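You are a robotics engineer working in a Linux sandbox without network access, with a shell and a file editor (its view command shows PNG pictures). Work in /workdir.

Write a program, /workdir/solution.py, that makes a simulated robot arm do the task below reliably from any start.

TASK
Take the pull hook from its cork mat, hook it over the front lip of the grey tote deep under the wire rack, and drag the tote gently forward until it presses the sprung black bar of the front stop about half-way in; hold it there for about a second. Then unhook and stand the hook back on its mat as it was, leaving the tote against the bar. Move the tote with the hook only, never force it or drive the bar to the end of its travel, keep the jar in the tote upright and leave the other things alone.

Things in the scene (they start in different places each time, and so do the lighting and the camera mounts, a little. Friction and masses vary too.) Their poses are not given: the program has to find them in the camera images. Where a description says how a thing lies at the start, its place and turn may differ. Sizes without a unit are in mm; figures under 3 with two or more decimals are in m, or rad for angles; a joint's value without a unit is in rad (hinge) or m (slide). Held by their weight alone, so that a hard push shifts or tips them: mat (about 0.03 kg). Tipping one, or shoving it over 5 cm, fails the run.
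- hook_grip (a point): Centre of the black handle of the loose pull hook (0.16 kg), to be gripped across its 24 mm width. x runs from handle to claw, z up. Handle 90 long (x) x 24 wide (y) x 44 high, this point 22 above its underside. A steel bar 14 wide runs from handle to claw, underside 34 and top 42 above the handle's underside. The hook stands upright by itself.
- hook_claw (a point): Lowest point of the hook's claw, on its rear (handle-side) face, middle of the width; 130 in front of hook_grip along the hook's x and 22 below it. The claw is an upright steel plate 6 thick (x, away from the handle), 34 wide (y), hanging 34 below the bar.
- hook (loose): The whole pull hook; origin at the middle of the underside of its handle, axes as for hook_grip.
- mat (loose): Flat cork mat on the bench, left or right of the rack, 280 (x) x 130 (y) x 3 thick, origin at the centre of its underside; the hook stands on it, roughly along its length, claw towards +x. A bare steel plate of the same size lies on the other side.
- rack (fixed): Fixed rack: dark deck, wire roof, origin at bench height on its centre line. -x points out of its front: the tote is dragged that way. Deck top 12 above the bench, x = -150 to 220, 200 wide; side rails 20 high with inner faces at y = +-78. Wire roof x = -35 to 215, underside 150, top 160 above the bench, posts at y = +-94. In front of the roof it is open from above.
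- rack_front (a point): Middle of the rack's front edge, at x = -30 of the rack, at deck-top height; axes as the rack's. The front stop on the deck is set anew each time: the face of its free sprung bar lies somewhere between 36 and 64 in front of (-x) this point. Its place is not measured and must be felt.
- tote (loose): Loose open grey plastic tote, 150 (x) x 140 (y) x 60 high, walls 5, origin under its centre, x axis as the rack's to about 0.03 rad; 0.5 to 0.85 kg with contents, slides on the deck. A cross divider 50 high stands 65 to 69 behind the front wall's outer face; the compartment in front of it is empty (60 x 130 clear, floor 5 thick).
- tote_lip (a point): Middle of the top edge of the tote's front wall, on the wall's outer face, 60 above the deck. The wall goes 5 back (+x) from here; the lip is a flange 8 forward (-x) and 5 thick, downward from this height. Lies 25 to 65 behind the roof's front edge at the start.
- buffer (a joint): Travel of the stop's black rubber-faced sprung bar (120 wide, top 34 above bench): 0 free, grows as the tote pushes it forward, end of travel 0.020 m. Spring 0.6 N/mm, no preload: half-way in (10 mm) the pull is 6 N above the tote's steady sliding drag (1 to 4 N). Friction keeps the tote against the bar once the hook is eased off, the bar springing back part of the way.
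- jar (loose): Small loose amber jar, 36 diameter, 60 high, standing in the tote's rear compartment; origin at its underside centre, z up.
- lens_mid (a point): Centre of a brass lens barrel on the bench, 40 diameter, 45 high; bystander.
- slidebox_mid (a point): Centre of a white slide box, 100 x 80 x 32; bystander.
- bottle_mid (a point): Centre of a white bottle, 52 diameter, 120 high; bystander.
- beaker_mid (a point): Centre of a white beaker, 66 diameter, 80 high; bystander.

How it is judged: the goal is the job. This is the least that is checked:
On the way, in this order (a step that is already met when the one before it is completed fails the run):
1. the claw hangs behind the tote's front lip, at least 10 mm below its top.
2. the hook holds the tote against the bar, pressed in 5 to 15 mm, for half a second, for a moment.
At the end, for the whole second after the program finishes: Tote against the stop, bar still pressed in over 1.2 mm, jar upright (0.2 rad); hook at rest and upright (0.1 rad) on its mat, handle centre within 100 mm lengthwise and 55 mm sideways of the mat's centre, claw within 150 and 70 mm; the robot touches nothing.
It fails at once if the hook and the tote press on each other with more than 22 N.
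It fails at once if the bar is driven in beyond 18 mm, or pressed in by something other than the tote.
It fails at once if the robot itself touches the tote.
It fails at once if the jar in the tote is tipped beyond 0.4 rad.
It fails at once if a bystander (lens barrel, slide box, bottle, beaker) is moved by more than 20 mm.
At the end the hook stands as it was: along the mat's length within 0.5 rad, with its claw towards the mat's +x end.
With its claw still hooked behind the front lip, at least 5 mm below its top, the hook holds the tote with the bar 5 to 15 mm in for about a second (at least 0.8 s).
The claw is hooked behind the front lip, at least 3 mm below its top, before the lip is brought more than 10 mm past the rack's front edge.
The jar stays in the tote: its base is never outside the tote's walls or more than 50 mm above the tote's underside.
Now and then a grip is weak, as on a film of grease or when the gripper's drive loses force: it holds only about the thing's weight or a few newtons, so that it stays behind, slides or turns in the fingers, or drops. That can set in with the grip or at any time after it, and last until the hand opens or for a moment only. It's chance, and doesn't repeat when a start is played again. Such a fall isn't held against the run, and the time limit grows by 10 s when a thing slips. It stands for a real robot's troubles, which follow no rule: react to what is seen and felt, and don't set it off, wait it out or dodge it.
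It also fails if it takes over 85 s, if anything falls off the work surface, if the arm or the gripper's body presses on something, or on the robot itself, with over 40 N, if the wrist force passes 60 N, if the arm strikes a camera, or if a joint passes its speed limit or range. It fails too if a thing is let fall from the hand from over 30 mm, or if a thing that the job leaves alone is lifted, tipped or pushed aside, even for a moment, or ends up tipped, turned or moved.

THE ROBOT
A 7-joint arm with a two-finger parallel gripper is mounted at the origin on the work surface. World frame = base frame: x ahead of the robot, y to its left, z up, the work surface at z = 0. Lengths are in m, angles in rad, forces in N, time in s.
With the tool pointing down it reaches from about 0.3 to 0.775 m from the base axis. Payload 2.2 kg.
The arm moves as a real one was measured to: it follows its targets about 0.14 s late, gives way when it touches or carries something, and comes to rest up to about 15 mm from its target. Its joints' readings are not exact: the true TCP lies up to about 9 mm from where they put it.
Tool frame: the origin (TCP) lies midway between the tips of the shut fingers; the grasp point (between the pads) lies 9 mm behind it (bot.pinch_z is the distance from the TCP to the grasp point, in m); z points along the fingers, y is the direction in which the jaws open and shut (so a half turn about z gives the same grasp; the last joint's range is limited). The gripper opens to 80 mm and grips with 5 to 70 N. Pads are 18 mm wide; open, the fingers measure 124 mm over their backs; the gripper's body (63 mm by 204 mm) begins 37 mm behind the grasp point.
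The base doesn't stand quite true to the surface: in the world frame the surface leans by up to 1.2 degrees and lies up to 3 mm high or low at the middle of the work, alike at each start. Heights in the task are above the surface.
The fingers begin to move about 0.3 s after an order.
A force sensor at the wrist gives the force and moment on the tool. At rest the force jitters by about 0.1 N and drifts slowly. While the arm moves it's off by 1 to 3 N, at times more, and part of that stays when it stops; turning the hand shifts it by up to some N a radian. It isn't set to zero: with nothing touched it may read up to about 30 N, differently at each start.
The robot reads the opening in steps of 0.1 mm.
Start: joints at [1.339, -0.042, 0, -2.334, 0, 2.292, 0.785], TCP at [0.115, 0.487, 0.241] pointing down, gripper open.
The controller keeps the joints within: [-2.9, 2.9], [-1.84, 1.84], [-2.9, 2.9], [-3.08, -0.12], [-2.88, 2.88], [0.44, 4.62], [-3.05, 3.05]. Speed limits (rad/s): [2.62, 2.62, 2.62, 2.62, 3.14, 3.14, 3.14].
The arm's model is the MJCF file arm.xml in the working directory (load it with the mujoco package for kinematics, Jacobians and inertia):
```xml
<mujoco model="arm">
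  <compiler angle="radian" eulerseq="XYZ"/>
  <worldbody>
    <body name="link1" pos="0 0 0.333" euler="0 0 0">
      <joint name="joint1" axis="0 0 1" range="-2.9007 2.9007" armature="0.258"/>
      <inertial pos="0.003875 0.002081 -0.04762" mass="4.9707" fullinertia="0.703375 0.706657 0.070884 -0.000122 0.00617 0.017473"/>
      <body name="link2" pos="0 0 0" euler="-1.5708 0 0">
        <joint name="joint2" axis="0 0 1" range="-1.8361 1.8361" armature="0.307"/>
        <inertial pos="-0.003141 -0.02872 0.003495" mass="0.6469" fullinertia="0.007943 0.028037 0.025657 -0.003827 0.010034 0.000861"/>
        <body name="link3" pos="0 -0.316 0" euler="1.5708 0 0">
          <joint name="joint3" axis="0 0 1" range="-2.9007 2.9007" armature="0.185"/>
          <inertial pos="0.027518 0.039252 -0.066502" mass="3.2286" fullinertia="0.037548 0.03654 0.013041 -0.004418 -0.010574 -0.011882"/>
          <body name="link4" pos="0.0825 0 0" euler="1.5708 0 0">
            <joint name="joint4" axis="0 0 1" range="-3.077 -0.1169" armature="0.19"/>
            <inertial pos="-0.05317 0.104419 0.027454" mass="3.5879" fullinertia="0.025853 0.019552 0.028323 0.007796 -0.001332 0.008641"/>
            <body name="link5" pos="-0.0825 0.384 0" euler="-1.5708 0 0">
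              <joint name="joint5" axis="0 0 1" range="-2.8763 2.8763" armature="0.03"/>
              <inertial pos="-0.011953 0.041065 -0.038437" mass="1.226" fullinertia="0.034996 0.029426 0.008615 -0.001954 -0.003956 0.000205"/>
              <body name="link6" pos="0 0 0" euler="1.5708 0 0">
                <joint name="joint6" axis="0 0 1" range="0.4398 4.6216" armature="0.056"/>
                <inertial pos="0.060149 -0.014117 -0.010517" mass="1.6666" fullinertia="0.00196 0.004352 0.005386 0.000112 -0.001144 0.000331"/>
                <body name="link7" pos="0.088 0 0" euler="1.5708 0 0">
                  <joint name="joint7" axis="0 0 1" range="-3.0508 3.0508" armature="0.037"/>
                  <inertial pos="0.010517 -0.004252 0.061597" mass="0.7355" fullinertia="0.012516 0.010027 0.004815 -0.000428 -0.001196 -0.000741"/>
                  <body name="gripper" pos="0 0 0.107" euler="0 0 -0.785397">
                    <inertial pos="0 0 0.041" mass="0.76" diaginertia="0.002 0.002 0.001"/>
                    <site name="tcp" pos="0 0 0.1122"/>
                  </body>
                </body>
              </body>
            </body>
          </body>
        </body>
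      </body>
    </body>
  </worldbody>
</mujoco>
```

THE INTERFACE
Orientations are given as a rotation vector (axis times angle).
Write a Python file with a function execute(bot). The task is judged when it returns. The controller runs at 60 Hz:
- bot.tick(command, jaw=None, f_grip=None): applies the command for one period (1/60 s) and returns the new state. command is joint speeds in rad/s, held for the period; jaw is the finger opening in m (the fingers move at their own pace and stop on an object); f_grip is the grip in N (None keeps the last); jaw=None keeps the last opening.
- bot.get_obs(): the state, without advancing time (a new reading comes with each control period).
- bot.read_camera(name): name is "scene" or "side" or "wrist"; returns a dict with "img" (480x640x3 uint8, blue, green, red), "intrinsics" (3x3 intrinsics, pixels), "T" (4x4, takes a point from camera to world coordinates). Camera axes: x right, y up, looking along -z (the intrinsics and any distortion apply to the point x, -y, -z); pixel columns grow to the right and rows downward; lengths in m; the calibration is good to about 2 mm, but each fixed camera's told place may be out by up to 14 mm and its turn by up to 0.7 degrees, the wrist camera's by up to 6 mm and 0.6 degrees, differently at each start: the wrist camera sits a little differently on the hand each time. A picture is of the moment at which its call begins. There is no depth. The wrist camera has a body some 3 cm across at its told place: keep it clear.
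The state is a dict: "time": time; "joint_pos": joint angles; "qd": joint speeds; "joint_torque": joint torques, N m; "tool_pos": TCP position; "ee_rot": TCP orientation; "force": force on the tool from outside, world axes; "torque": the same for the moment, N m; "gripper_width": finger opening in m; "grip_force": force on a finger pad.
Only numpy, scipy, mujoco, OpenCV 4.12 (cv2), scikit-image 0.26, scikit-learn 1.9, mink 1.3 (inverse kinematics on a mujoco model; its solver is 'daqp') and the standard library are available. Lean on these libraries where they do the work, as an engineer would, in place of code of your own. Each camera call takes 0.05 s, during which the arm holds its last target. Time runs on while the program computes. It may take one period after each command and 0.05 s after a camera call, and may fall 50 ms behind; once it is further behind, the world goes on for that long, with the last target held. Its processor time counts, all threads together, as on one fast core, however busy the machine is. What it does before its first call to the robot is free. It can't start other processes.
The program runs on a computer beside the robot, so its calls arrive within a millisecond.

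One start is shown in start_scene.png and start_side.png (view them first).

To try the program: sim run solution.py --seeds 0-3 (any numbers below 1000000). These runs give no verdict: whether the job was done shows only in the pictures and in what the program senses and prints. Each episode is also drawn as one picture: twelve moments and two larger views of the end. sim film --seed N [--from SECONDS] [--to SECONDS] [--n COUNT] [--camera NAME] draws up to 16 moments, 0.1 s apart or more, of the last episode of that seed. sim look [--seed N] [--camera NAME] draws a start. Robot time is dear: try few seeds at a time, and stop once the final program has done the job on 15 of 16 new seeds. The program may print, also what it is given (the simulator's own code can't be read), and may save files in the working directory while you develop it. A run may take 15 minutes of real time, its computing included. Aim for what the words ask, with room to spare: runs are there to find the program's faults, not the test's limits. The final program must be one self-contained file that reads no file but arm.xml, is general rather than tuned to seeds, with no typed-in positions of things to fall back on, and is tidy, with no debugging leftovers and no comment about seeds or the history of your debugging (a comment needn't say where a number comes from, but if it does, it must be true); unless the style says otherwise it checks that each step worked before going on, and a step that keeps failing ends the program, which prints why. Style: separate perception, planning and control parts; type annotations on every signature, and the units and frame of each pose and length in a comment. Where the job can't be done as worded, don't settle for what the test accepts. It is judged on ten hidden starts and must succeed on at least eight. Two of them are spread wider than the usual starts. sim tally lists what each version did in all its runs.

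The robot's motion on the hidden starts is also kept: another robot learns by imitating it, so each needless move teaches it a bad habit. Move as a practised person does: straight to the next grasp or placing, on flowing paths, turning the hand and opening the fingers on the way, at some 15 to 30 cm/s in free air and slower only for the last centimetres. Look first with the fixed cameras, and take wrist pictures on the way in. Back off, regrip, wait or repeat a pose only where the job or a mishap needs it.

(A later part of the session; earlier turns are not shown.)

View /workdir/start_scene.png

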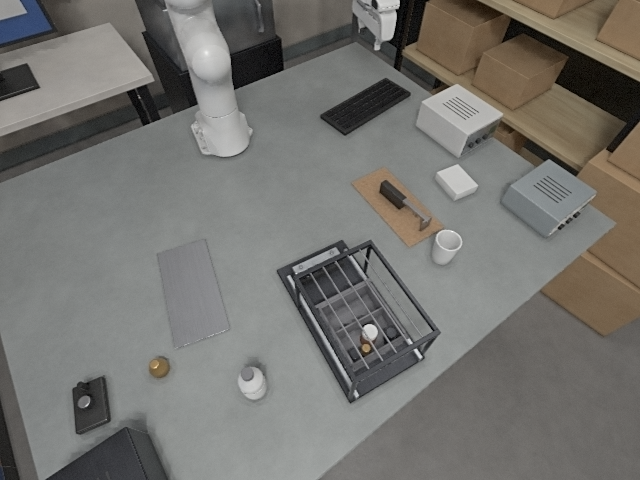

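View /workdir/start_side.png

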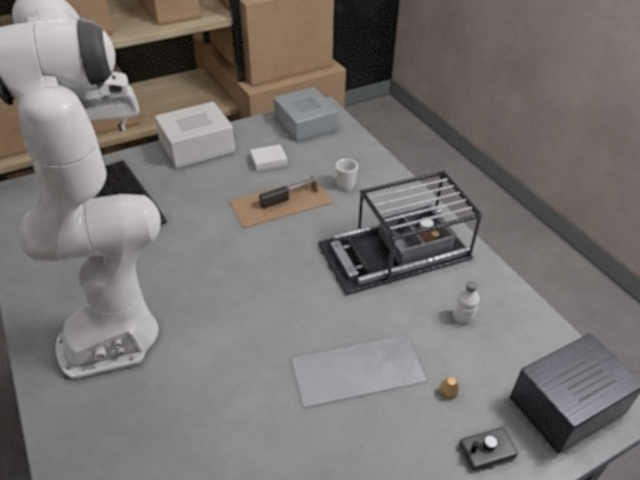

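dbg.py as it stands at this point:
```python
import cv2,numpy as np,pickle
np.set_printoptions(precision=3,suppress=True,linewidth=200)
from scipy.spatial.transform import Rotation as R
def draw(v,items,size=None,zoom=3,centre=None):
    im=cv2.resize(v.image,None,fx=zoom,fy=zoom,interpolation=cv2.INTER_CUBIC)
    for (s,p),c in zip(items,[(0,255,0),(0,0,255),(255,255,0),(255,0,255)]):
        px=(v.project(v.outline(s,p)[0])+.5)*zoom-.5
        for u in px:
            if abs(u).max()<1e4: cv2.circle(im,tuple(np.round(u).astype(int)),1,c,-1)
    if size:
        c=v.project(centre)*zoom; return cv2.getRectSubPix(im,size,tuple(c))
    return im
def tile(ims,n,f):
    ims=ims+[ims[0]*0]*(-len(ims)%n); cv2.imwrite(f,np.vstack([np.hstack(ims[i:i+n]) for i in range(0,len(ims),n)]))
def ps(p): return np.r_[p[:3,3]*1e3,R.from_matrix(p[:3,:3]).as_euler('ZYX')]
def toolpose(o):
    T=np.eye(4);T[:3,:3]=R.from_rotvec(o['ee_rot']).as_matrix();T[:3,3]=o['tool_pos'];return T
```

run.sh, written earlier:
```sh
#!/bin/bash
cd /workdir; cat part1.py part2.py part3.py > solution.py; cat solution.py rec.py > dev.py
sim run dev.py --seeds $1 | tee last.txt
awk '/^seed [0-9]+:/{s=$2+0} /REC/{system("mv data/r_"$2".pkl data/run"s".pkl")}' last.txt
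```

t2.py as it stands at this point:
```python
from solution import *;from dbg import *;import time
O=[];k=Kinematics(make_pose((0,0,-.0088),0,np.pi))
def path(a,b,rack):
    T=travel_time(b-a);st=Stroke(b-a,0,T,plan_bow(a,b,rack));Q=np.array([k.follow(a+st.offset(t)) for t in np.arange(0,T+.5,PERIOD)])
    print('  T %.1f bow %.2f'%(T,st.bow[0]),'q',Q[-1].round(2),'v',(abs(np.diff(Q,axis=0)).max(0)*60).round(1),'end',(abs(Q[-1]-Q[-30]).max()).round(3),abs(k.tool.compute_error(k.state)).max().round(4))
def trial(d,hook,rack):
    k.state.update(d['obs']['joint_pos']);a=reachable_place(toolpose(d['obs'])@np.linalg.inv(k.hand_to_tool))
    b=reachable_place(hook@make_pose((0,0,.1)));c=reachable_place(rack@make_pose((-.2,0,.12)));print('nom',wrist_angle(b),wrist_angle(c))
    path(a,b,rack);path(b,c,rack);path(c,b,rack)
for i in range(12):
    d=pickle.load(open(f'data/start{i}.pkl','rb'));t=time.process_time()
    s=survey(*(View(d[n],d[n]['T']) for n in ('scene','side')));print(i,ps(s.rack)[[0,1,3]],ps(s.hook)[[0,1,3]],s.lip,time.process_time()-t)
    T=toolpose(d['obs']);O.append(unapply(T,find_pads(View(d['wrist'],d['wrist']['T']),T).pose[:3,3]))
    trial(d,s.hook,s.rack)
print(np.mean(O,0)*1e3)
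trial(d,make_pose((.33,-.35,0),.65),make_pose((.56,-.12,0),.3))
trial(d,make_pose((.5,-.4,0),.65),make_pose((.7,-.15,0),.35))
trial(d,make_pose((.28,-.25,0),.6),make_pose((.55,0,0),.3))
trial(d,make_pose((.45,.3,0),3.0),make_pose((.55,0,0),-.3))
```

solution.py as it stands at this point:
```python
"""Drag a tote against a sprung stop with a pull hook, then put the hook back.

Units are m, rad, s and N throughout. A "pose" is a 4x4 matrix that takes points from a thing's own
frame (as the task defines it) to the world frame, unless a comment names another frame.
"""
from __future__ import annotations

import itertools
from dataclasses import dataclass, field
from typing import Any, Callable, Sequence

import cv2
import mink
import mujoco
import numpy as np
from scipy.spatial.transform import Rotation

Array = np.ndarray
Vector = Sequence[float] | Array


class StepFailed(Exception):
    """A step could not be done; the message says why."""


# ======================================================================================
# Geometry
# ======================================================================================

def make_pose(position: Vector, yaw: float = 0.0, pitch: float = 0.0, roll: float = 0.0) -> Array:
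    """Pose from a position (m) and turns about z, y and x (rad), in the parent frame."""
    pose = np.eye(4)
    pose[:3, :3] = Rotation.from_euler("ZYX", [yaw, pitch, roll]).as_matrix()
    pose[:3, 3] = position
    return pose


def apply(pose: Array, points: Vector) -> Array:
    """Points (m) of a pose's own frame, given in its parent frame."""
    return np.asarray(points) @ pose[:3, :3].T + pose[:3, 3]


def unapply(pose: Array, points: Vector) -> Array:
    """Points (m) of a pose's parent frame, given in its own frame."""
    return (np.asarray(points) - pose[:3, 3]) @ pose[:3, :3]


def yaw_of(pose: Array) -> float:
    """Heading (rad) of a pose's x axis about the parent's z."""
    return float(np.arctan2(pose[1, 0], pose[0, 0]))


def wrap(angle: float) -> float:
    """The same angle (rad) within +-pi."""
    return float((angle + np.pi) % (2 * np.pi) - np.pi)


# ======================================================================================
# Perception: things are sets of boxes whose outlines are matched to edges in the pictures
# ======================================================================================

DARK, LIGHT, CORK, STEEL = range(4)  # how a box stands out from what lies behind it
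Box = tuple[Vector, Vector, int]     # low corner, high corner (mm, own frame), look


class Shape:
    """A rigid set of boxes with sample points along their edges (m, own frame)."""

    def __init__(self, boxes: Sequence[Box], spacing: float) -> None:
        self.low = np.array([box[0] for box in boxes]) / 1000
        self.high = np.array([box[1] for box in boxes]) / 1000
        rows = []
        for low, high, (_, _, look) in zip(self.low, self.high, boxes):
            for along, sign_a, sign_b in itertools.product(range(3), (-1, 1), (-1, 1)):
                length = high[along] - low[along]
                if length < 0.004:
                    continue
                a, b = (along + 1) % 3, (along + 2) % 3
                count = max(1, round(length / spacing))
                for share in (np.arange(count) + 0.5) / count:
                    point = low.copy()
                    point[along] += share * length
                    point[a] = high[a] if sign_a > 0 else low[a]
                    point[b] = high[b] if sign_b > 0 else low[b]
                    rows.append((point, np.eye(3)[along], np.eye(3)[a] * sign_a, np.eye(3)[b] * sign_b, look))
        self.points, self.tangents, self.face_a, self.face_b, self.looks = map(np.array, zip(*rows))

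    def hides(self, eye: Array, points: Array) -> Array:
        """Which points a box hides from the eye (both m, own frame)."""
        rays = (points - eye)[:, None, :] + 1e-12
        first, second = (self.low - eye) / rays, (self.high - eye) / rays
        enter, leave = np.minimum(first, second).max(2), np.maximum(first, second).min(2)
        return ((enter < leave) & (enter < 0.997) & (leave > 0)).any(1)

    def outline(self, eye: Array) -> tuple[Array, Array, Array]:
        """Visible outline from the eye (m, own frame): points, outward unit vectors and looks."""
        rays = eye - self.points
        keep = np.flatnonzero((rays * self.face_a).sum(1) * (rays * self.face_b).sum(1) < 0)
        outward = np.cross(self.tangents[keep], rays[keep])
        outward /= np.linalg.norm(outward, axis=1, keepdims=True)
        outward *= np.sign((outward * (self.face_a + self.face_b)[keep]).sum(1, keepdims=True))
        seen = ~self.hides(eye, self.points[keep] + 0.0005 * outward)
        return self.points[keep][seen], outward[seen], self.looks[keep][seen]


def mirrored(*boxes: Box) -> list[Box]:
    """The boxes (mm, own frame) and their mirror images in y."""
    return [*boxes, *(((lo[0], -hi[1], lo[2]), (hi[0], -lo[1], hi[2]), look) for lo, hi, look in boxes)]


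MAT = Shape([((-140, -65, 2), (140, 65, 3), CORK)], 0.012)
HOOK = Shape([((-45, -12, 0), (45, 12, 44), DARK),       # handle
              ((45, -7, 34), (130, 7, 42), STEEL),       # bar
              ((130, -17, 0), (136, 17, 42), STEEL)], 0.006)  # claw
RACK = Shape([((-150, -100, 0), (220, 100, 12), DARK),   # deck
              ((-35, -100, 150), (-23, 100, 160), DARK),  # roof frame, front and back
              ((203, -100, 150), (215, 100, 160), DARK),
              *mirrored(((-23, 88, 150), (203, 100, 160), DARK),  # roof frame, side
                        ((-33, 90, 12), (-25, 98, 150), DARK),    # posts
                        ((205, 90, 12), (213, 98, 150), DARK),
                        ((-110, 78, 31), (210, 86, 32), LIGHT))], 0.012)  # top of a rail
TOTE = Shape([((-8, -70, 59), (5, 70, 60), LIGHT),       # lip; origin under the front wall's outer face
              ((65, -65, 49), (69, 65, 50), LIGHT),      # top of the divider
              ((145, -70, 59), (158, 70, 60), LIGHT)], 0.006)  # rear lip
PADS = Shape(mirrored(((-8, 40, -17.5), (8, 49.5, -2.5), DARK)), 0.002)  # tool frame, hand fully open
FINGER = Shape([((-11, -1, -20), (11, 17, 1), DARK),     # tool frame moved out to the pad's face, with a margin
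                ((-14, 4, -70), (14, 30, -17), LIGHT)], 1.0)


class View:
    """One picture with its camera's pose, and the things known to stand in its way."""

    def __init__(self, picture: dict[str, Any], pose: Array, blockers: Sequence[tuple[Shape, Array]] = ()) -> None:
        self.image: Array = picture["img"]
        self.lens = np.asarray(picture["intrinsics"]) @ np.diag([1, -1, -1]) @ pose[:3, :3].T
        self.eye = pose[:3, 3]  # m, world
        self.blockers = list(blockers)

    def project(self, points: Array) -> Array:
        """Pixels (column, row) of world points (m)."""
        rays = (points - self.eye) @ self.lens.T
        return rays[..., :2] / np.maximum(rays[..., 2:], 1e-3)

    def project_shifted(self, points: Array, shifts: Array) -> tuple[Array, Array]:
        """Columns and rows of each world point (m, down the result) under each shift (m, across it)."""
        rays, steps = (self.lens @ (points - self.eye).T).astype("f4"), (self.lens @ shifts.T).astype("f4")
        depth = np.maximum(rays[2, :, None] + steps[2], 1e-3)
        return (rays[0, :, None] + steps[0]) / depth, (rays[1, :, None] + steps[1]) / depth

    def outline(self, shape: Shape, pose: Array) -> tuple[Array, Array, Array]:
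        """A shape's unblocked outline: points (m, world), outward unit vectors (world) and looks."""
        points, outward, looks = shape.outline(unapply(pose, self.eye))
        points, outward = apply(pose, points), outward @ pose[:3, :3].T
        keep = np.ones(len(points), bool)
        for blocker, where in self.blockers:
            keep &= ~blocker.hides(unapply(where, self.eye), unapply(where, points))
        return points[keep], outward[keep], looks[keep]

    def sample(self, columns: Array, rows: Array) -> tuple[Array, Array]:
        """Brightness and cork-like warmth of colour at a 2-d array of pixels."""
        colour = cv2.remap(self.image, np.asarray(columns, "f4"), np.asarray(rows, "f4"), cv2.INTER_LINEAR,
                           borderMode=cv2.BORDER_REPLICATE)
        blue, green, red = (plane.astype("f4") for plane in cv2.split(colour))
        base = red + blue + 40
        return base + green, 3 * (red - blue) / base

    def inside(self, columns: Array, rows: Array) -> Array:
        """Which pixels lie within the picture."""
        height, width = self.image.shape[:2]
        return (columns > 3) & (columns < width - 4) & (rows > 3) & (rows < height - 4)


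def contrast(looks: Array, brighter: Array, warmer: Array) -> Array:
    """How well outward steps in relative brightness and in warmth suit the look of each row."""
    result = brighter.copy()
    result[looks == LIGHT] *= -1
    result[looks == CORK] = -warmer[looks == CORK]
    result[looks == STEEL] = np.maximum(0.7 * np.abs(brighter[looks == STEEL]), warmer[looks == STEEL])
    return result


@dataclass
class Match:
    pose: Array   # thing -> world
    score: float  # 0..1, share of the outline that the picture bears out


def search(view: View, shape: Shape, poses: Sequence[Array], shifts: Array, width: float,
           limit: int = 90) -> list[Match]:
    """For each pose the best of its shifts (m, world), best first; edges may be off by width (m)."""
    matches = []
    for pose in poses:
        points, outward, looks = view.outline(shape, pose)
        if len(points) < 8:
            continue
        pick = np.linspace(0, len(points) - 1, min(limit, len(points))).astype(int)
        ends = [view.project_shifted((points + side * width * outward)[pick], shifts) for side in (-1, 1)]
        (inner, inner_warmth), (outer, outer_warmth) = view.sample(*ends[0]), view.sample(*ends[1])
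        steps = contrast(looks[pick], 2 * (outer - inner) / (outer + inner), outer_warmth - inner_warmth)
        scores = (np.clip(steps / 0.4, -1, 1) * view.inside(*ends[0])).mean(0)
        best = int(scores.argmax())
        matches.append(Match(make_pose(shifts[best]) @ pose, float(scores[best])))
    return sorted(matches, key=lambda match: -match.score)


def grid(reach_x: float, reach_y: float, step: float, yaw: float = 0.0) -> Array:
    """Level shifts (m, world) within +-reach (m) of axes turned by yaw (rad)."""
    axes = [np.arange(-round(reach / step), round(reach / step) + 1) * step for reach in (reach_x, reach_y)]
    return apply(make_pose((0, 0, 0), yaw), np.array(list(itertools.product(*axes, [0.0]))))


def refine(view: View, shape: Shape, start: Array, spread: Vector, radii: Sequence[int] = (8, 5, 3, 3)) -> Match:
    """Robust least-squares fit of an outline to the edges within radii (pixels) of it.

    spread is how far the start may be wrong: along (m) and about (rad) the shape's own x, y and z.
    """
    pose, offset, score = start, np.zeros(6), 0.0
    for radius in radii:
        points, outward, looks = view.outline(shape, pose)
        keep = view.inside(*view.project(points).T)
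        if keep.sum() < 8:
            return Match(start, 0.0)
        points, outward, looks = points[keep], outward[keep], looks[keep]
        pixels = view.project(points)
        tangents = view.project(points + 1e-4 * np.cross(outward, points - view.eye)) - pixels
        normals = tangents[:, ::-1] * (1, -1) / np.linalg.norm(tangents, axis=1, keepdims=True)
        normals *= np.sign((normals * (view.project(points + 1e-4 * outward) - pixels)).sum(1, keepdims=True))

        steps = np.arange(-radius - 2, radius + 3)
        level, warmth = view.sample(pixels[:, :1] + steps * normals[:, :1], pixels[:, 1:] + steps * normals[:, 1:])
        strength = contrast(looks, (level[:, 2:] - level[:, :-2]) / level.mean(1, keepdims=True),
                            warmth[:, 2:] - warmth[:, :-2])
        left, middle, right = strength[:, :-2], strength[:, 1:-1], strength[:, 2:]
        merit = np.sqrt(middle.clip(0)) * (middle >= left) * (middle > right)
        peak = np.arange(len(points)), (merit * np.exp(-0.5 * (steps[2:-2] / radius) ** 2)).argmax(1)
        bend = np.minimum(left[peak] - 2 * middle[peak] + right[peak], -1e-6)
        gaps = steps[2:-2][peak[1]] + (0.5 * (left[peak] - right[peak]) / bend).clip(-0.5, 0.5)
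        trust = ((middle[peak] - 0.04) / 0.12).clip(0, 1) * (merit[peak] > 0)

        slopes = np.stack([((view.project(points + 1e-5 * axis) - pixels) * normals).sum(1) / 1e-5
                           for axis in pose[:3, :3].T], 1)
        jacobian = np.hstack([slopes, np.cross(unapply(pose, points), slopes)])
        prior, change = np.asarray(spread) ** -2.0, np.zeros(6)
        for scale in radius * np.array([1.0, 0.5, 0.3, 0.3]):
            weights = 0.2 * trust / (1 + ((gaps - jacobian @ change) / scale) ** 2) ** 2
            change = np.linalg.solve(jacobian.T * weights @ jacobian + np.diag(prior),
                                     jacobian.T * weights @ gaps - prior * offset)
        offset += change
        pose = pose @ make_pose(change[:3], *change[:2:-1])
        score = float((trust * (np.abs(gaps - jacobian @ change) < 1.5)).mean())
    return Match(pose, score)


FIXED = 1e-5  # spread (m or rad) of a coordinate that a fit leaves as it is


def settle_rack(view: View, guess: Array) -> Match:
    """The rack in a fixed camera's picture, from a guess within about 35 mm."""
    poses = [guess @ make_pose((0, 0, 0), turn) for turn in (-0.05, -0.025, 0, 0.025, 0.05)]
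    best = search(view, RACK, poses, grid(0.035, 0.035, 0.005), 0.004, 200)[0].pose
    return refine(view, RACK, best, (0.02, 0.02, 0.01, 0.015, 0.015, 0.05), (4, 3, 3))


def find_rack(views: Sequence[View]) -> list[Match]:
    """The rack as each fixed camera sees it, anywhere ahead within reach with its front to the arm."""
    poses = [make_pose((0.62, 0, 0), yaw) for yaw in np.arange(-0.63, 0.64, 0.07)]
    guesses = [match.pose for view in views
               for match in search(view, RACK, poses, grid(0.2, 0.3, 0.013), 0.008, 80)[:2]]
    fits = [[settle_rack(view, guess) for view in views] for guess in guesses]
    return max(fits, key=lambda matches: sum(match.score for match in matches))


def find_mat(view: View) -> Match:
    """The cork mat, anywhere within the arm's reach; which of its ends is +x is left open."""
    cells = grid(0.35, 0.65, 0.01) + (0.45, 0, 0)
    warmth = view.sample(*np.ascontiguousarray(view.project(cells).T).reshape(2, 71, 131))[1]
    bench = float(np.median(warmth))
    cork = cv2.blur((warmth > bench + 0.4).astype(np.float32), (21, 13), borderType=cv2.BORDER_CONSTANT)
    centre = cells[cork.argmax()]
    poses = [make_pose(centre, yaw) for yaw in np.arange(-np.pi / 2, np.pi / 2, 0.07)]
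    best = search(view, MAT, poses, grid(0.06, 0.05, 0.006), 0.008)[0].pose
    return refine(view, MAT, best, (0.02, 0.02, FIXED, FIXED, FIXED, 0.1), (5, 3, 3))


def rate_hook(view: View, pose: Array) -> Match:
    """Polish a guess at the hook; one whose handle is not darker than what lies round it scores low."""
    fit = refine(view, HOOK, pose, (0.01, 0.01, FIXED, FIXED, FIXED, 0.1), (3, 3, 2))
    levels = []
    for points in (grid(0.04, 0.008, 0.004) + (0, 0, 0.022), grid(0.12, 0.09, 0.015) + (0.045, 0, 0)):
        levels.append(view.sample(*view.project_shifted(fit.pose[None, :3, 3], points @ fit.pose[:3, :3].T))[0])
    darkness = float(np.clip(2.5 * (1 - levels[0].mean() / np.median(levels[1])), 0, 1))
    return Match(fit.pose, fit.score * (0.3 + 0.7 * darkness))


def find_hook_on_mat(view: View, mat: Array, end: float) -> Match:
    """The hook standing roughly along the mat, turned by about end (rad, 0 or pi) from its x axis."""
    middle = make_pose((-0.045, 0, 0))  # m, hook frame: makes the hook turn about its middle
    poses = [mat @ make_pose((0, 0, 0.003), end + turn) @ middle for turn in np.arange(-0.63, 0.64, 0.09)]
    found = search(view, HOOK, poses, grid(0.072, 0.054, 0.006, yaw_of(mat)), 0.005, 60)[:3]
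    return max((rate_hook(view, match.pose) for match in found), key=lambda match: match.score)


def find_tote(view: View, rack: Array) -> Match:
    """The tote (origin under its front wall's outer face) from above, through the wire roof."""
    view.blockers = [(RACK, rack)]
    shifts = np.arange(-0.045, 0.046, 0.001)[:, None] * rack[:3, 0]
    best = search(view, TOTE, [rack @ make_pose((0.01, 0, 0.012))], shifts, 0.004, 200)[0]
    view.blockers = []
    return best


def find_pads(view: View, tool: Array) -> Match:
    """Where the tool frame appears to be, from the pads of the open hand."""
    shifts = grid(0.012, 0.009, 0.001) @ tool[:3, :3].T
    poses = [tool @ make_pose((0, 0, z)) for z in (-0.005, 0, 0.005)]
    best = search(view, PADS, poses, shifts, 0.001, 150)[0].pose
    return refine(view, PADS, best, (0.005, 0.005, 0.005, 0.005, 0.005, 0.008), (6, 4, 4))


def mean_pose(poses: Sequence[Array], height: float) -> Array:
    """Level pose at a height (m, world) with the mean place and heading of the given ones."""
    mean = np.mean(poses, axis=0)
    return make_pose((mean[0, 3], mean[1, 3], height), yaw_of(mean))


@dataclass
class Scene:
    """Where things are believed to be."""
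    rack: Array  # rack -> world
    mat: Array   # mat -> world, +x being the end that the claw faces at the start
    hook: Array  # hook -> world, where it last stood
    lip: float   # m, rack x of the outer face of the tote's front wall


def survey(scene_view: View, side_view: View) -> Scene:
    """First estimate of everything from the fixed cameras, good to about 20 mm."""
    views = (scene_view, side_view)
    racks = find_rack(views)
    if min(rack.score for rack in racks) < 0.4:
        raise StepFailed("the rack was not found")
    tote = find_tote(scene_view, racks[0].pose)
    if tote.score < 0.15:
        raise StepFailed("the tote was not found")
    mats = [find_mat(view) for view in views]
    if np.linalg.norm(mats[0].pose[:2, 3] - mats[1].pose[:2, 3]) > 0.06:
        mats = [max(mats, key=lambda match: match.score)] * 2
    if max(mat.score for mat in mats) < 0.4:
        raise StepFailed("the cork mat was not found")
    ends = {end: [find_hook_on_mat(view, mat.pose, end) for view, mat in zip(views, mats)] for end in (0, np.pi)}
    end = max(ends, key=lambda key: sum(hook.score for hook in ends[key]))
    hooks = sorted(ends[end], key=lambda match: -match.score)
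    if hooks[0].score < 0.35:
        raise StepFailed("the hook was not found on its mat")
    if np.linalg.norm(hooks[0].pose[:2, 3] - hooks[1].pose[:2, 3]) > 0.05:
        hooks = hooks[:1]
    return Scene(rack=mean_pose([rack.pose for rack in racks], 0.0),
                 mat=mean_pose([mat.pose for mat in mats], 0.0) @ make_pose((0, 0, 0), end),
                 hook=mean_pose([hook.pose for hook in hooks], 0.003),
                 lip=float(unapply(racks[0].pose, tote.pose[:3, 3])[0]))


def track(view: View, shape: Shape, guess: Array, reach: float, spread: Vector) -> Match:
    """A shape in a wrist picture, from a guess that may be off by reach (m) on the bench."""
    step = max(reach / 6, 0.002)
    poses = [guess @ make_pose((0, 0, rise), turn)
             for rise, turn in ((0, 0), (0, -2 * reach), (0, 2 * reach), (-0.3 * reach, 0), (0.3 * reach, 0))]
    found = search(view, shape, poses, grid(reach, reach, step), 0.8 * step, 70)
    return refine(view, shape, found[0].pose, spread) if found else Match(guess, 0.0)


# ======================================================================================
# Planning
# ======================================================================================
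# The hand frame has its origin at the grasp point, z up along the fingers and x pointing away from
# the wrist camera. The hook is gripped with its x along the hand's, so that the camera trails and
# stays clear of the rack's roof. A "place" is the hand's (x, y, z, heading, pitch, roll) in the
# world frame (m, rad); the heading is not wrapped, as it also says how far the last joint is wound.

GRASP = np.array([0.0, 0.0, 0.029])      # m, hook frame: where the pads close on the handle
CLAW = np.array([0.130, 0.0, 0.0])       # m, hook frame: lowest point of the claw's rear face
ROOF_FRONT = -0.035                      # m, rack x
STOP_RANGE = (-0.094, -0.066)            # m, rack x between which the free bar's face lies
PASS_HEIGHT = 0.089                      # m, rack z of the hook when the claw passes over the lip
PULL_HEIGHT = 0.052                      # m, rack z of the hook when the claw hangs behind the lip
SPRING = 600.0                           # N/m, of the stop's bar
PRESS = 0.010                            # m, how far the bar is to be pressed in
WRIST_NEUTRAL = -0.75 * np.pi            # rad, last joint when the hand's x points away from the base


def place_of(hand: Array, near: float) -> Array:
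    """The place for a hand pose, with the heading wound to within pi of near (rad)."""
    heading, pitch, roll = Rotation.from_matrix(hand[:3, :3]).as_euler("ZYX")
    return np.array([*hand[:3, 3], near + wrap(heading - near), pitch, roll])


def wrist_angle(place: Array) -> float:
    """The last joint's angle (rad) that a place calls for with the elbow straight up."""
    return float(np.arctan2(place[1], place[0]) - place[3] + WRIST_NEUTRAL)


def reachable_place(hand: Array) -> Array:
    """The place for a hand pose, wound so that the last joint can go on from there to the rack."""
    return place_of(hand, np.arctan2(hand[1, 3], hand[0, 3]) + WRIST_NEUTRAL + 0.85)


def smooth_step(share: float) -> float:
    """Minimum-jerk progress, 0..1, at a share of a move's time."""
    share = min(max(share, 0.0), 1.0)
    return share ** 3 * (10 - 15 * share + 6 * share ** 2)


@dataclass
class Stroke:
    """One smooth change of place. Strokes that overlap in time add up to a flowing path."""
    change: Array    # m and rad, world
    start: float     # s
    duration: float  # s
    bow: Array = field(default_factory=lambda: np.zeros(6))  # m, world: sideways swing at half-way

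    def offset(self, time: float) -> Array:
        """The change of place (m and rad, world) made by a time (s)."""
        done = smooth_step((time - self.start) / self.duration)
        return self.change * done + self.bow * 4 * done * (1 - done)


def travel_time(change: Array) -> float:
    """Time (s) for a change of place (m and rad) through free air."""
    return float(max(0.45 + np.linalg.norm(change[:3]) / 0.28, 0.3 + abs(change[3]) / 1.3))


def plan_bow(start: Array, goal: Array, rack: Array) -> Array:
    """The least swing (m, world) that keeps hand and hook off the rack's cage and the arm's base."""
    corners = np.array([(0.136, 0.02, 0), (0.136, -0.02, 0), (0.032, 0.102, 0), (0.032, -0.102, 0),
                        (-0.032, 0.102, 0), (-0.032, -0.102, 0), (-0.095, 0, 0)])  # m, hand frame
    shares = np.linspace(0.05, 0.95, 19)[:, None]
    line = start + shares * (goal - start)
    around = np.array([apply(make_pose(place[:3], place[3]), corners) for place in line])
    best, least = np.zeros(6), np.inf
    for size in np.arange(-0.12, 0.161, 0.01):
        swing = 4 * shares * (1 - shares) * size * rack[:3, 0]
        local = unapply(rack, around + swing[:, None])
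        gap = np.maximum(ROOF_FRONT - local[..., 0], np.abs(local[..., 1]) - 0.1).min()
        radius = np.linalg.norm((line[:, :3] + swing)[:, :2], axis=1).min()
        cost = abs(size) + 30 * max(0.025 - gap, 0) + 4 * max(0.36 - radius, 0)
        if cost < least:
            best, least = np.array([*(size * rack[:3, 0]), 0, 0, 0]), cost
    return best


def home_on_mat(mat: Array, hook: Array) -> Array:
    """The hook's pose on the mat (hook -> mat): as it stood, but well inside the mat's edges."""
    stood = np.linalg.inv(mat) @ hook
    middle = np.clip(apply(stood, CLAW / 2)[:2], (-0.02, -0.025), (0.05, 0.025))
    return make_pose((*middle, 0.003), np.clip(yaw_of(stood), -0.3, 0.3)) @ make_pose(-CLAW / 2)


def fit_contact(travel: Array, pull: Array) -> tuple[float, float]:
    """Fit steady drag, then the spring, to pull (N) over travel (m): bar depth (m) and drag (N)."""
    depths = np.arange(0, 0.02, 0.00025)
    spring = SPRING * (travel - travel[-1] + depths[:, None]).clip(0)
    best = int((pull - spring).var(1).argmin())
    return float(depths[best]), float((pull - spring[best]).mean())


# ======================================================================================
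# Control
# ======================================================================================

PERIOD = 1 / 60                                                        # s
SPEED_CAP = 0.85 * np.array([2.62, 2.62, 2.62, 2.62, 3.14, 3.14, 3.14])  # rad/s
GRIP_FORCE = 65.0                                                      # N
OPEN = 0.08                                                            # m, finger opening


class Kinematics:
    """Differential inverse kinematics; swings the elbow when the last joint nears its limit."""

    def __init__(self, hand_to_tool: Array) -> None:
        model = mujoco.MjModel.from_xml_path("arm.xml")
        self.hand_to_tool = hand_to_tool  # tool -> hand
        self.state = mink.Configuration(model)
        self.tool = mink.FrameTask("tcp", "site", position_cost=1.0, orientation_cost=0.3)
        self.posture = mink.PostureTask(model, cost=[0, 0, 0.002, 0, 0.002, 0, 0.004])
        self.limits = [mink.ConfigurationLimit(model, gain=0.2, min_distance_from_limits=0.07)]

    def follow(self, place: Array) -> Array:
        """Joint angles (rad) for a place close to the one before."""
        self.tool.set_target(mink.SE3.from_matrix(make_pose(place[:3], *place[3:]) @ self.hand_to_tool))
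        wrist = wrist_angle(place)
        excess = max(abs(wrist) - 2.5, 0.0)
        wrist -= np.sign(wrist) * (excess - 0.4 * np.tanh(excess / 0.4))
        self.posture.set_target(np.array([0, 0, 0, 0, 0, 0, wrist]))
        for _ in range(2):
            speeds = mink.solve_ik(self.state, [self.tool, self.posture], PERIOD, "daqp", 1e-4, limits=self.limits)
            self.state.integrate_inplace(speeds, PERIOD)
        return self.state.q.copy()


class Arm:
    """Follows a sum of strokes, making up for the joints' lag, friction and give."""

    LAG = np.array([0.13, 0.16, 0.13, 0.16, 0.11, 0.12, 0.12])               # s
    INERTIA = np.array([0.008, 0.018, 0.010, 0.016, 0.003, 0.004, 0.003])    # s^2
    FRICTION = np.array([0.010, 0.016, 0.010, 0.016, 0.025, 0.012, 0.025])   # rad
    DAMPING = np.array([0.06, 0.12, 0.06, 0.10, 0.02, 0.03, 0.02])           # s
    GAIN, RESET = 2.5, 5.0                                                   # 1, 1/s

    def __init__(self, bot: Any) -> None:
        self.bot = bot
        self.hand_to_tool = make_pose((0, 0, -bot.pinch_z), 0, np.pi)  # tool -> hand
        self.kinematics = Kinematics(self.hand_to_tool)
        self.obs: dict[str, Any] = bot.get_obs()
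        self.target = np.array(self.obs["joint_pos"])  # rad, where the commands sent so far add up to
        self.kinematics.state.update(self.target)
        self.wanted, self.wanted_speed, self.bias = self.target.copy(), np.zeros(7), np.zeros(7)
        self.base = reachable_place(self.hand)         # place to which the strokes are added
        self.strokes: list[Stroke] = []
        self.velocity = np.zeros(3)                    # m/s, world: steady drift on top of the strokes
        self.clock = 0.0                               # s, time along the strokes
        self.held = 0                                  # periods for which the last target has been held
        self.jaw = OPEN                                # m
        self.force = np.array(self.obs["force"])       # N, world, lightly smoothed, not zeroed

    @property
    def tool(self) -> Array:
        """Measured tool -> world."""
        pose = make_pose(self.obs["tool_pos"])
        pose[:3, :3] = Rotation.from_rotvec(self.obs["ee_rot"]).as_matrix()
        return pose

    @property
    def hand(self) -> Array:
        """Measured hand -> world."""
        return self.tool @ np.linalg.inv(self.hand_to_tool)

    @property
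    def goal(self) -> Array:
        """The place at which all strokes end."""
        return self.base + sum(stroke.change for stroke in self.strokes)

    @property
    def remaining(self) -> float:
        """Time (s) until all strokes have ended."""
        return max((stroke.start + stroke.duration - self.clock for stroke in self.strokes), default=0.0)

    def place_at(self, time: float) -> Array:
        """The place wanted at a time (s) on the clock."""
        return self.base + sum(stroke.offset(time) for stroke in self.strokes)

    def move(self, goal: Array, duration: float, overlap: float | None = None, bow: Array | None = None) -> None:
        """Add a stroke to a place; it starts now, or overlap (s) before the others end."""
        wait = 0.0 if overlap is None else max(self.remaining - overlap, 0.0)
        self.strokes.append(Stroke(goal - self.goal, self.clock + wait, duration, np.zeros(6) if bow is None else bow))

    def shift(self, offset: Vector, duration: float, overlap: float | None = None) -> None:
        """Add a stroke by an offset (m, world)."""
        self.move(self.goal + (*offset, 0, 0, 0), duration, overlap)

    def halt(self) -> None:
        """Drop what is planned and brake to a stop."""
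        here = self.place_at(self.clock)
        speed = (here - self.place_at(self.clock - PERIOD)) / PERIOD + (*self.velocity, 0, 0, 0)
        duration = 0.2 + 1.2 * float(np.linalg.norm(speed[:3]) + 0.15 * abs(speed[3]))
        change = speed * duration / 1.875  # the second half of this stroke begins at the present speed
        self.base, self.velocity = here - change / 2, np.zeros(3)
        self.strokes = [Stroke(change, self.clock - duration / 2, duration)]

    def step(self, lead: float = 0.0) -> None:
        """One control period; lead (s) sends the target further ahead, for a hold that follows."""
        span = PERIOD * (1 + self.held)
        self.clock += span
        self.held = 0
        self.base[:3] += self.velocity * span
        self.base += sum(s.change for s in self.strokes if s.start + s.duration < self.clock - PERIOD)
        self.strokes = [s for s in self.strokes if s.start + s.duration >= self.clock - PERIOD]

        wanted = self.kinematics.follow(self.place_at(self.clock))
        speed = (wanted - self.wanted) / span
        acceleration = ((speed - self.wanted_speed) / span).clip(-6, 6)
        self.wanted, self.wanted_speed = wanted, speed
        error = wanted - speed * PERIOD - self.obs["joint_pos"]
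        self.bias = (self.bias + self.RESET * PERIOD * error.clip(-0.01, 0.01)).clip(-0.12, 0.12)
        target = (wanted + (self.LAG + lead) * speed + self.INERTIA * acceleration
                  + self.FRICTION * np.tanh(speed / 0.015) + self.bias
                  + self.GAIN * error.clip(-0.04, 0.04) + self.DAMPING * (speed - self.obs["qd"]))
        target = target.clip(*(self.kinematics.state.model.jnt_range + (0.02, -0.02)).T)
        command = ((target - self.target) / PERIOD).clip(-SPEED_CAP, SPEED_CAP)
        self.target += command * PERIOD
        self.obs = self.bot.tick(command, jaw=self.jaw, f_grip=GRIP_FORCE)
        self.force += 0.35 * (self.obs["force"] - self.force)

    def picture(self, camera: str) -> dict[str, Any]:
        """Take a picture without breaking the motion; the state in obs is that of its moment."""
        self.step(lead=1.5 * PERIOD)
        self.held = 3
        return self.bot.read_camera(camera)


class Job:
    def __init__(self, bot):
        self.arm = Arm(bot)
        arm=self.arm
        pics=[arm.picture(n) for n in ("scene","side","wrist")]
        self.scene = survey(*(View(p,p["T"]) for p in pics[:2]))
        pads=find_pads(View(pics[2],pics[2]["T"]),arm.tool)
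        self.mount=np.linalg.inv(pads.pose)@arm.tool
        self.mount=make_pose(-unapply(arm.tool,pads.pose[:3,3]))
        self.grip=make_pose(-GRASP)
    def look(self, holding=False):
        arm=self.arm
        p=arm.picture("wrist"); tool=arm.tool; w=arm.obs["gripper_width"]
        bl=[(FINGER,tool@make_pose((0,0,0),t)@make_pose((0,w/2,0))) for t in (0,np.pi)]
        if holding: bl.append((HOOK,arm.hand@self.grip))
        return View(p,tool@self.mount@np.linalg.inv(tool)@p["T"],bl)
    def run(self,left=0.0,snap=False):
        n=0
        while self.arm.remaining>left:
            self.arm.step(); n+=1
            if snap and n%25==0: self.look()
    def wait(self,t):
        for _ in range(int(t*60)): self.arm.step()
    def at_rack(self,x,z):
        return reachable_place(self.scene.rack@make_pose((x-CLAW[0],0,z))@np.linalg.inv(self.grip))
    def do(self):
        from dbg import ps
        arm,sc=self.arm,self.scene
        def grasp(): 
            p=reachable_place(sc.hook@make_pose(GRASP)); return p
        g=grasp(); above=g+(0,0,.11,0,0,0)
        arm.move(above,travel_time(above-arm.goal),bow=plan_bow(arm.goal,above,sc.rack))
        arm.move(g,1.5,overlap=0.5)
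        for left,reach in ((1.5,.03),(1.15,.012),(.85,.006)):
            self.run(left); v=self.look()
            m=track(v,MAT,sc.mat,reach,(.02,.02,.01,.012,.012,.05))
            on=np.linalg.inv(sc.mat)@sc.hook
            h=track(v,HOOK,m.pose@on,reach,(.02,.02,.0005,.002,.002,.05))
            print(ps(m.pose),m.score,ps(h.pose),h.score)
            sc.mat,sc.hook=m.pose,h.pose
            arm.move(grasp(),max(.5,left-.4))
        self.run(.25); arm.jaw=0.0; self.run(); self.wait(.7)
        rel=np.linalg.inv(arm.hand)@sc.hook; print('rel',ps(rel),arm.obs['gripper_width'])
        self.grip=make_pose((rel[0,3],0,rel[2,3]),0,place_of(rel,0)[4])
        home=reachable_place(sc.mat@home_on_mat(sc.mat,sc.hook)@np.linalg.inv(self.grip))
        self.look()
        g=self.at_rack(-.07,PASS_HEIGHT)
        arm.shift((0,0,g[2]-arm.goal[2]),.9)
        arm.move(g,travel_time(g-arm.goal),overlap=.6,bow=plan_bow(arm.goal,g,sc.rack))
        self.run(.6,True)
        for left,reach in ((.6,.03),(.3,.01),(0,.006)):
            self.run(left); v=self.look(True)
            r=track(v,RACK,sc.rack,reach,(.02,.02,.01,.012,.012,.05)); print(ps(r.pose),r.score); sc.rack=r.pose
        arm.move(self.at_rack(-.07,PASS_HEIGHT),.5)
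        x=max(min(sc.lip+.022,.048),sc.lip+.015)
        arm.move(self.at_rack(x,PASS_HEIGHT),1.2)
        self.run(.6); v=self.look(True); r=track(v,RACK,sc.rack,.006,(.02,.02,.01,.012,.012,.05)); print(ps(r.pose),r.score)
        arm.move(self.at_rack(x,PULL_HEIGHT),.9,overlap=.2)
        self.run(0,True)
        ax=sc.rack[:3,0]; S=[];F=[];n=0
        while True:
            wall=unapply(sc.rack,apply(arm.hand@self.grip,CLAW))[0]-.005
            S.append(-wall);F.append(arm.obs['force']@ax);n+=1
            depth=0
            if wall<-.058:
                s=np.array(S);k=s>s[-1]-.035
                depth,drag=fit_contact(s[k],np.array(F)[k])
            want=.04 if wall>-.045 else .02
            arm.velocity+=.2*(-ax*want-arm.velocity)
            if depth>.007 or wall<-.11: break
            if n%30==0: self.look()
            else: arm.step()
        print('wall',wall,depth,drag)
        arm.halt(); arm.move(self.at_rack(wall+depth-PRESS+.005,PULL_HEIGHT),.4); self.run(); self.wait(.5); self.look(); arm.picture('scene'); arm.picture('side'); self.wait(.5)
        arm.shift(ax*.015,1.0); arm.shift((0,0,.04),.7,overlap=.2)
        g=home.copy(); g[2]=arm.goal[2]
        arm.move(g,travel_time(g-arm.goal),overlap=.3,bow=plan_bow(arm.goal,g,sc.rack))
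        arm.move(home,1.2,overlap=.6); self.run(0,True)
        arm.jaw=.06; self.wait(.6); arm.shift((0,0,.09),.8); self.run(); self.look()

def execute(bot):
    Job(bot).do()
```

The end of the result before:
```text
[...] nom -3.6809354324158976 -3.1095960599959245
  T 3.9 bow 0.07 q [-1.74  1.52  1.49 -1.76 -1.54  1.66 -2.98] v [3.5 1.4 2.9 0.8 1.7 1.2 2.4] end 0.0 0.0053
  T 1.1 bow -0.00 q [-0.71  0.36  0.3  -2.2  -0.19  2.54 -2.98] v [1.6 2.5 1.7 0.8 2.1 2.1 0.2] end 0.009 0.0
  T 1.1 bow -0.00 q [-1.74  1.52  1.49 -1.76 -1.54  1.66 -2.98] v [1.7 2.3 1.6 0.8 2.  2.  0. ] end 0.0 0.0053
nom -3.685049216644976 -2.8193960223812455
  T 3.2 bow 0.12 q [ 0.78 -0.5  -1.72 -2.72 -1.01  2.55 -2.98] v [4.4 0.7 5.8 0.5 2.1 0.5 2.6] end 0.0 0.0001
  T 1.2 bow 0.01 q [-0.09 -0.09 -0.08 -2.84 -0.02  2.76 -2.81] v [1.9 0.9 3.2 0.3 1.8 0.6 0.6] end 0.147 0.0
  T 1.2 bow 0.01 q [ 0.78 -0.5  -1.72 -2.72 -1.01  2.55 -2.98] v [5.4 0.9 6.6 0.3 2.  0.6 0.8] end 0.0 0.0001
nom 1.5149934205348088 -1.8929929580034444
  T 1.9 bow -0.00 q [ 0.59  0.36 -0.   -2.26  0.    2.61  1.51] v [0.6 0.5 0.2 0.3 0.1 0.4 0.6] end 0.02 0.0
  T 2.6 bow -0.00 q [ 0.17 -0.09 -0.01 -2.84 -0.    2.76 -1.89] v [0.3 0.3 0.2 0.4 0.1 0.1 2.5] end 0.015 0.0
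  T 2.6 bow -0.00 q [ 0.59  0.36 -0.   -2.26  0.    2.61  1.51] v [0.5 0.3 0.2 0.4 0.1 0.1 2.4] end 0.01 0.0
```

```bash
cd /workdir; python - <<'E'
s=open('part2.py').read()
def rep(a,b):
    global s
    assert a in s,a
    s=s.replace(a,b)
rep('''A "place" is the hand's (x, y, z, heading, pitch, roll) in the
# world frame (m, rad); the heading is not wrapped, as it also says how far the last joint is wound.''','''A "place" is the hand's x, y, z, heading, pitch and roll in the
# world frame (m, rad) and the elbow's swing (joint 3, rad). The heading is not wrapped, as it also
# says how far the last joint is wound.''')
a=s.index('def place_of');b=s.index('def smooth_step')
s=s[:a]+'''def place_of(hand: Array, near: Array) -> Array:
    """The place for a hand pose, wound and swung like a place near it."""
    heading, pitch, roll = Rotation.from_matrix(hand[:3, :3]).as_euler("ZYX")
    return np.array([*hand[:3, 3], near[3] + wrap(heading - near[3]), pitch, roll, near[6]])


def level_change(offset: Vector) -> Array:
    """The change of place for an offset (m, world) without a turn."""
    return np.array([*offset, 0, 0, 0, 0], float)


class Kinematics:
    """Inverse kinematics of the hand, with the elbow's swing as the free coordinate."""

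    def __init__(self, tool_in_hand: Array) -> None:
        self.model = mujoco.MjModel.from_xml_path("arm.xml")
        self.tool_in_hand = tool_in_hand  # tool -> hand
        self.state = mink.Configuration(self.model)
        self.tool = mink.FrameTask("tcp", "site", position_cost=1.0, orientation_cost=0.3)
        self.elbow = mink.PostureTask(self.model, cost=[0, 0, 0.1, 0, 0, 0, 0])
        self.limits = [mink.ConfigurationLimit(self.model, gain=0.5, min_distance_from_limits=0.05)]

    def solve(self, place: Array, seed: Array, rounds: int = 2) -> Array:
        """Joint angles (rad) for a place, from nearby ones."""
        self.state.update(seed)
        self.tool.set_target(mink.SE3.from_matrix(make_pose(place[:3], *place[3:6]) @ self.tool_in_hand))
        self.elbow.set_target(place[6] * np.eye(7)[2])
        for _ in range(rounds):
            speeds = mink.solve_ik(self.state, [self.tool, self.elbow], 1.0, "daqp", 1e-4, limits=self.limits)
            self.state.integrate_inplace(speeds, 1.0)
        return self.state.q.copy()

    def place_for(self, hand: Array) -> Array:
        """The place for a hand pose that the last joint can reach, wound as at the rack if it can be."""
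        azimuth = float(np.arctan2(hand[1, 3], hand[0, 3]))
        place = place_of(hand, np.array([0, 0, 0, azimuth + WRIST_NEUTRAL + 0.7, 0, 0, 0]))
        for winding in (0.0, -2 * np.pi):
            wrist = azimuth - place[3] - winding + WRIST_NEUTRAL
            trial = np.array([*place[:3], azimuth + WRIST_NEUTRAL, 0, 0, 0])  # last joint at zero
            joints = np.array([azimuth, 0.3, 0, -2.3, 0, 2.6, 0])
            for swing in -np.sign(wrist) * np.arange(0, 1.21, 0.15):
                if swing:
                    trial[6] = swing
                    joints = self.solve(trial, joints, 3)
                if abs(wrist + joints[6]) < WRIST_REACH:
                    return place + (0, 0, 0, winding, 0, 0, swing)
        raise StepFailed("the last joint cannot turn the hand as needed")


'''+s[b:]
rep("WRIST_NEUTRAL = -0.75","WRIST_REACH = 2.95                       # rad, how far the last joint is planned to turn\nWRIST_NEUTRAL = -0.75")
a=s.rindex('class Kinematics');b=s.index('class Arm')
s=s[:a]+s[b:]
s=s.replace('hand_to_tool','tool_in_hand').replace('lambda: np.zeros(6)','lambda: np.zeros(7)').replace('np.zeros(6) if bow','np.zeros(7) if bow').replace('best, least = np.zeros(6)','best, least = np.zeros(7)')
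rep("np.array([*(size * rack[:3, 0]), 0, 0, 0])","level_change(size * rack[:3, 0])")
rep("0.3 + abs(change[3]) / 1.3","0.35 + abs(change[3]) / 1.2, 2 * abs(change[6])")
rep("        self.kinematics.state.update(self.target)\n","")
rep("reachable_place(self.hand)         #","self.kinematics.place_for(self.hand)  #")
rep("self.goal + (*offset, 0, 0, 0)","self.goal + level_change(offset)")
rep("(*self.velocity, 0, 0, 0)","level_change(self.velocity)")
rep("self.kinematics.follow(self.place_at(self.clock))","self.kinematics.solve(self.place_at(self.clock), self.wanted)")
rep("self.kinematics.state.model","self.kinematics.model")
open('part2.py','w').write(s)
s=open('part3.py').read()
s=s.replace("p=reachable_place(sc.hook@make_pose(GRASP)); return p","return place_of(sc.hook@make_pose(GRASP),arm.goal)").replace("g=grasp(); above=g+(0,0,.11,0,0,0)","g=arm.kinematics.place_for(sc.hook@make_pose(GRASP)); above=g+level_change((0,0,.11))")
s=s.replace("reachable_place","self.arm.kinematics.place_for").replace("place_of(rel,0)","place_of(rel,np.zeros(7))").replace("x=max(min(sc.lip+.022,.048),sc.lip+.015)","x=min(sc.lip+.026,.046)")
open('part3.py','w').write(s)
E
cat part1.py part2.py part3.py > solution.py
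cat > t2.py <<'E'
from solution import *;from dbg import *;import time
k=Kinematics(make_pose((0,0,-.0088),0,np.pi))
def path(a,b,rack,q):
    T=travel_time(b-a);st=Stroke(b-a,0,T,plan_bow(a,b,rack));Q=[q]
    for t in np.arange(0,T+.5,PERIOD): Q.append(k.solve(a+st.offset(t),Q[-1]))
    Q=np.array(Q)
    print('  T %.1f bow %.2f'%(T,st.bow[0]),'q',Q[-1].round(2),'v',(abs(np.diff(Q,axis=0)).max(0)*60).round(1),abs(Q[:,6]).max().round(2),abs(k.tool.compute_error(k.state)).max().round(4));return Q[-1]
def trial(d,hook,rack):
    q=d['obs']['joint_pos'];a=k.place_for(toolpose(d['obs'])@np.linalg.inv(k.tool_in_hand))
    t=time.time();b=k.place_for(hook@make_pose((0,0,.03)));print(time.time()-t,b);b[2]=.11;c=k.place_for(rack@make_pose((-.2,0,.12)))
    q=path(a,b,rack,q);q=path(b,c,rack,q);path(c,b,rack,q)
d=pickle.load(open(f'data/start0.pkl','rb'))
for y in (0,.15,.3,.45): trial(d,make_pose((.35,-.277,0),y),make_pose((.6,.09,0),-.06))
trial(d,make_pose((.33,-.35,0),.65),make_pose((.56,-.12,0),.2))
trial(d,make_pose((.5,-.4,0),.3),make_pose((.7,-.15,0),.35))
trial(d,make_pose((.28,-.25,0),.1),make_pose((.55,0,0),.3))
E
OMP_NUM_THREADS=1 python t2.py; ./run.sh 1
```

```text
0.003335714340209961 [ 0.35  -0.277  0.03   0.     0.     0.     0.15 ]
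  T 3.3 bow 0.12 q [-0.83  0.13  0.15 -2.58 -0.05  2.71 -2.99] v [1.3 0.4 0.1 0.5 0.1 0.3 2.3] 2.99 0.0
  T 1.8 bow -0.00 q [ 0.25  0.03  0.   -2.69 -0.    2.72 -2.05] v [1.2 0.3 0.2 0.4 0.1 0.1 1.1] 2.99 0.0
  T 1.8 bow -0.00 q [-0.83  0.13  0.15 -2.58 -0.05  2.71 -2.99] v [1.2 0.3 0.2 0.4 0.1 0.1 1.1] 2.99 0.0
0.0024046897888183594 [ 0.35  -0.277  0.03   0.15   0.     0.     0.3  ]
  T 3.3 bow 0.12 q [-1.02  0.15  0.33 -2.58 -0.19  2.72 -3.  ] v [1.4 0.4 0.2 0.5 0.5 0.3 2.4] 3.0 0.0238
  T 1.8 bow -0.00 q [ 0.25  0.03  0.   -2.69 -0.    2.72 -2.05] v [1.3 0.3 0.3 0.4 0.7 0.1 1.2] 3.0 0.0
  T 1.8 bow -0.00 q [-1.02  0.15  0.33 -2.58 -0.19  2.72 -3.  ] v [1.3 0.3 0.3 0.4 0.6 0.1 1.2] 3.0 0.0238
0.0035271644592285156 [ 0.35  -0.277  0.03   0.3    0.     0.     0.45 ]
  T 3.3 bow 0.12 q [-1.22  0.19  0.53 -2.57 -0.37  2.73 -3.  ] v [1.5 0.4 0.3 0.5 0.9 0.3 2.5] 3.0 0.0417
  T 1.8 bow -0.00 q [ 0.25  0.03  0.   -2.69 -0.    2.72 -2.05] v [1.5 0.4 0.5 0.4 1.1 0.1 1.4] 3.0 0.0
  T 1.8 bow -0.00 q [-1.22  0.19  0.53 -2.57 -0.37  2.73 -3.  ] v [1.5 0.4 0.5 0.4 1.  0.1 1.4] 3.0 0.0417
0.0067746639251708984 [ 0.35  -0.277  0.03   0.45   0.     0.     0.6  ]
  T 3.3 bow 0.12 q [-1.45  0.26  0.73 -2.56 -0.57  2.72 -3.  ] v [1.5 0.6 0.4 0.5 1.3 0.3 2.6] 3.0 0.0494
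  T 1.8 bow -0.00 q [ 0.25  0.03 -0.   -2.69 -0.    2.72 -2.05] v [1.7 0.5 0.8 0.4 1.4 0.1 1.5] 3.0 0.0
  T 1.8 bow -0.00 q [-1.45  0.26  0.73 -2.56 -0.57  2.72 -3.  ] v [1.7 0.5 0.8 0.4 1.4 0.1 1.5] 3.0 0.0494
0.013915300369262695 [ 0.33 -0.35  0.03  0.65  0.    0.    1.2 ]
seed 1: ran (20.77 s, 0.33 s of it while the program computed)
  peaks (forces smoothed over 0.04 s; joint_speed as a share of its limit): {'wrist_N': 10.87, 'joint_speed': 0.82}
  printed:
    [431.018 227.459   7.846  -0.074  -0.     -0.001] 0.8599869608879089 [398.194 231.124  10.836  -0.167  -0.001  -0.001] 0.5226261615753174
    [431.455 226.776   6.727  -0.074  -0.      0.001] 0.8661612868309021 [404.78  230.099   6.167  -0.163  -0.      0.001] 0.507125735282898
    [431.249 226.915   6.628  -0.075  -0.004   0.001] 0.9029157161712646 [405.426 230.511   4.186  -0.165  -0.004   0.001] 0.48109593987464905
    rel [ -0.284  -0.347 -29.138  -0.     -0.     -0.001] 0.023625
    [601.566 -42.512  -9.717   0.139  -0.001  -0.001] 0.8159078359603882
    [601.876 -37.416 -11.732   0.136  -0.002  -0.002] 0.8038569688796997
    [600.689 -35.531 -11.474   0.14   -0.002  -0.003] 0.8571428656578064
    [598.731 -36.094 -12.653   0.142  -0.002  -0.002] 0.4549624025821686
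    wall -0.10640500021856962 0.00725 6.74443140965548
    REC 61b4be
seed 1 drawn, picture: /workdir/pics/film_14_1.png
1 run
Traceback (most recent call last):
  File "/workdir/t2.py", line 14, in <module>
    trial(d,make_pose((.33,-.35,0),.65),make_pose((.56,-.12,0),.2))
    ~~~~~^^^^^^^^^^^^^^^^^^^^^^^^^^^^^^^^^^^^^^^^^^^^^^^^^^^^^^^^^^
  File "/workdir/t2.py", line 10, in trial
    t=time.time();b=k.place_for(hook@make_pose((0,0,.03)));print(time.time()-t,b);b[2]=.11;c=k.place_for(rack@make_pose((-.2,0,.12)))
                                                                                             ~~~~~~~~~~~^^^^^^^^^^^^^^^^^^^^^^^^^^^^^
  File "/workdir/solution.py", line 438, in place_for
    raise StepFailed("the last joint cannot turn the hand as needed")
solution.StepFailed: the last joint cannot turn the hand as needed
```

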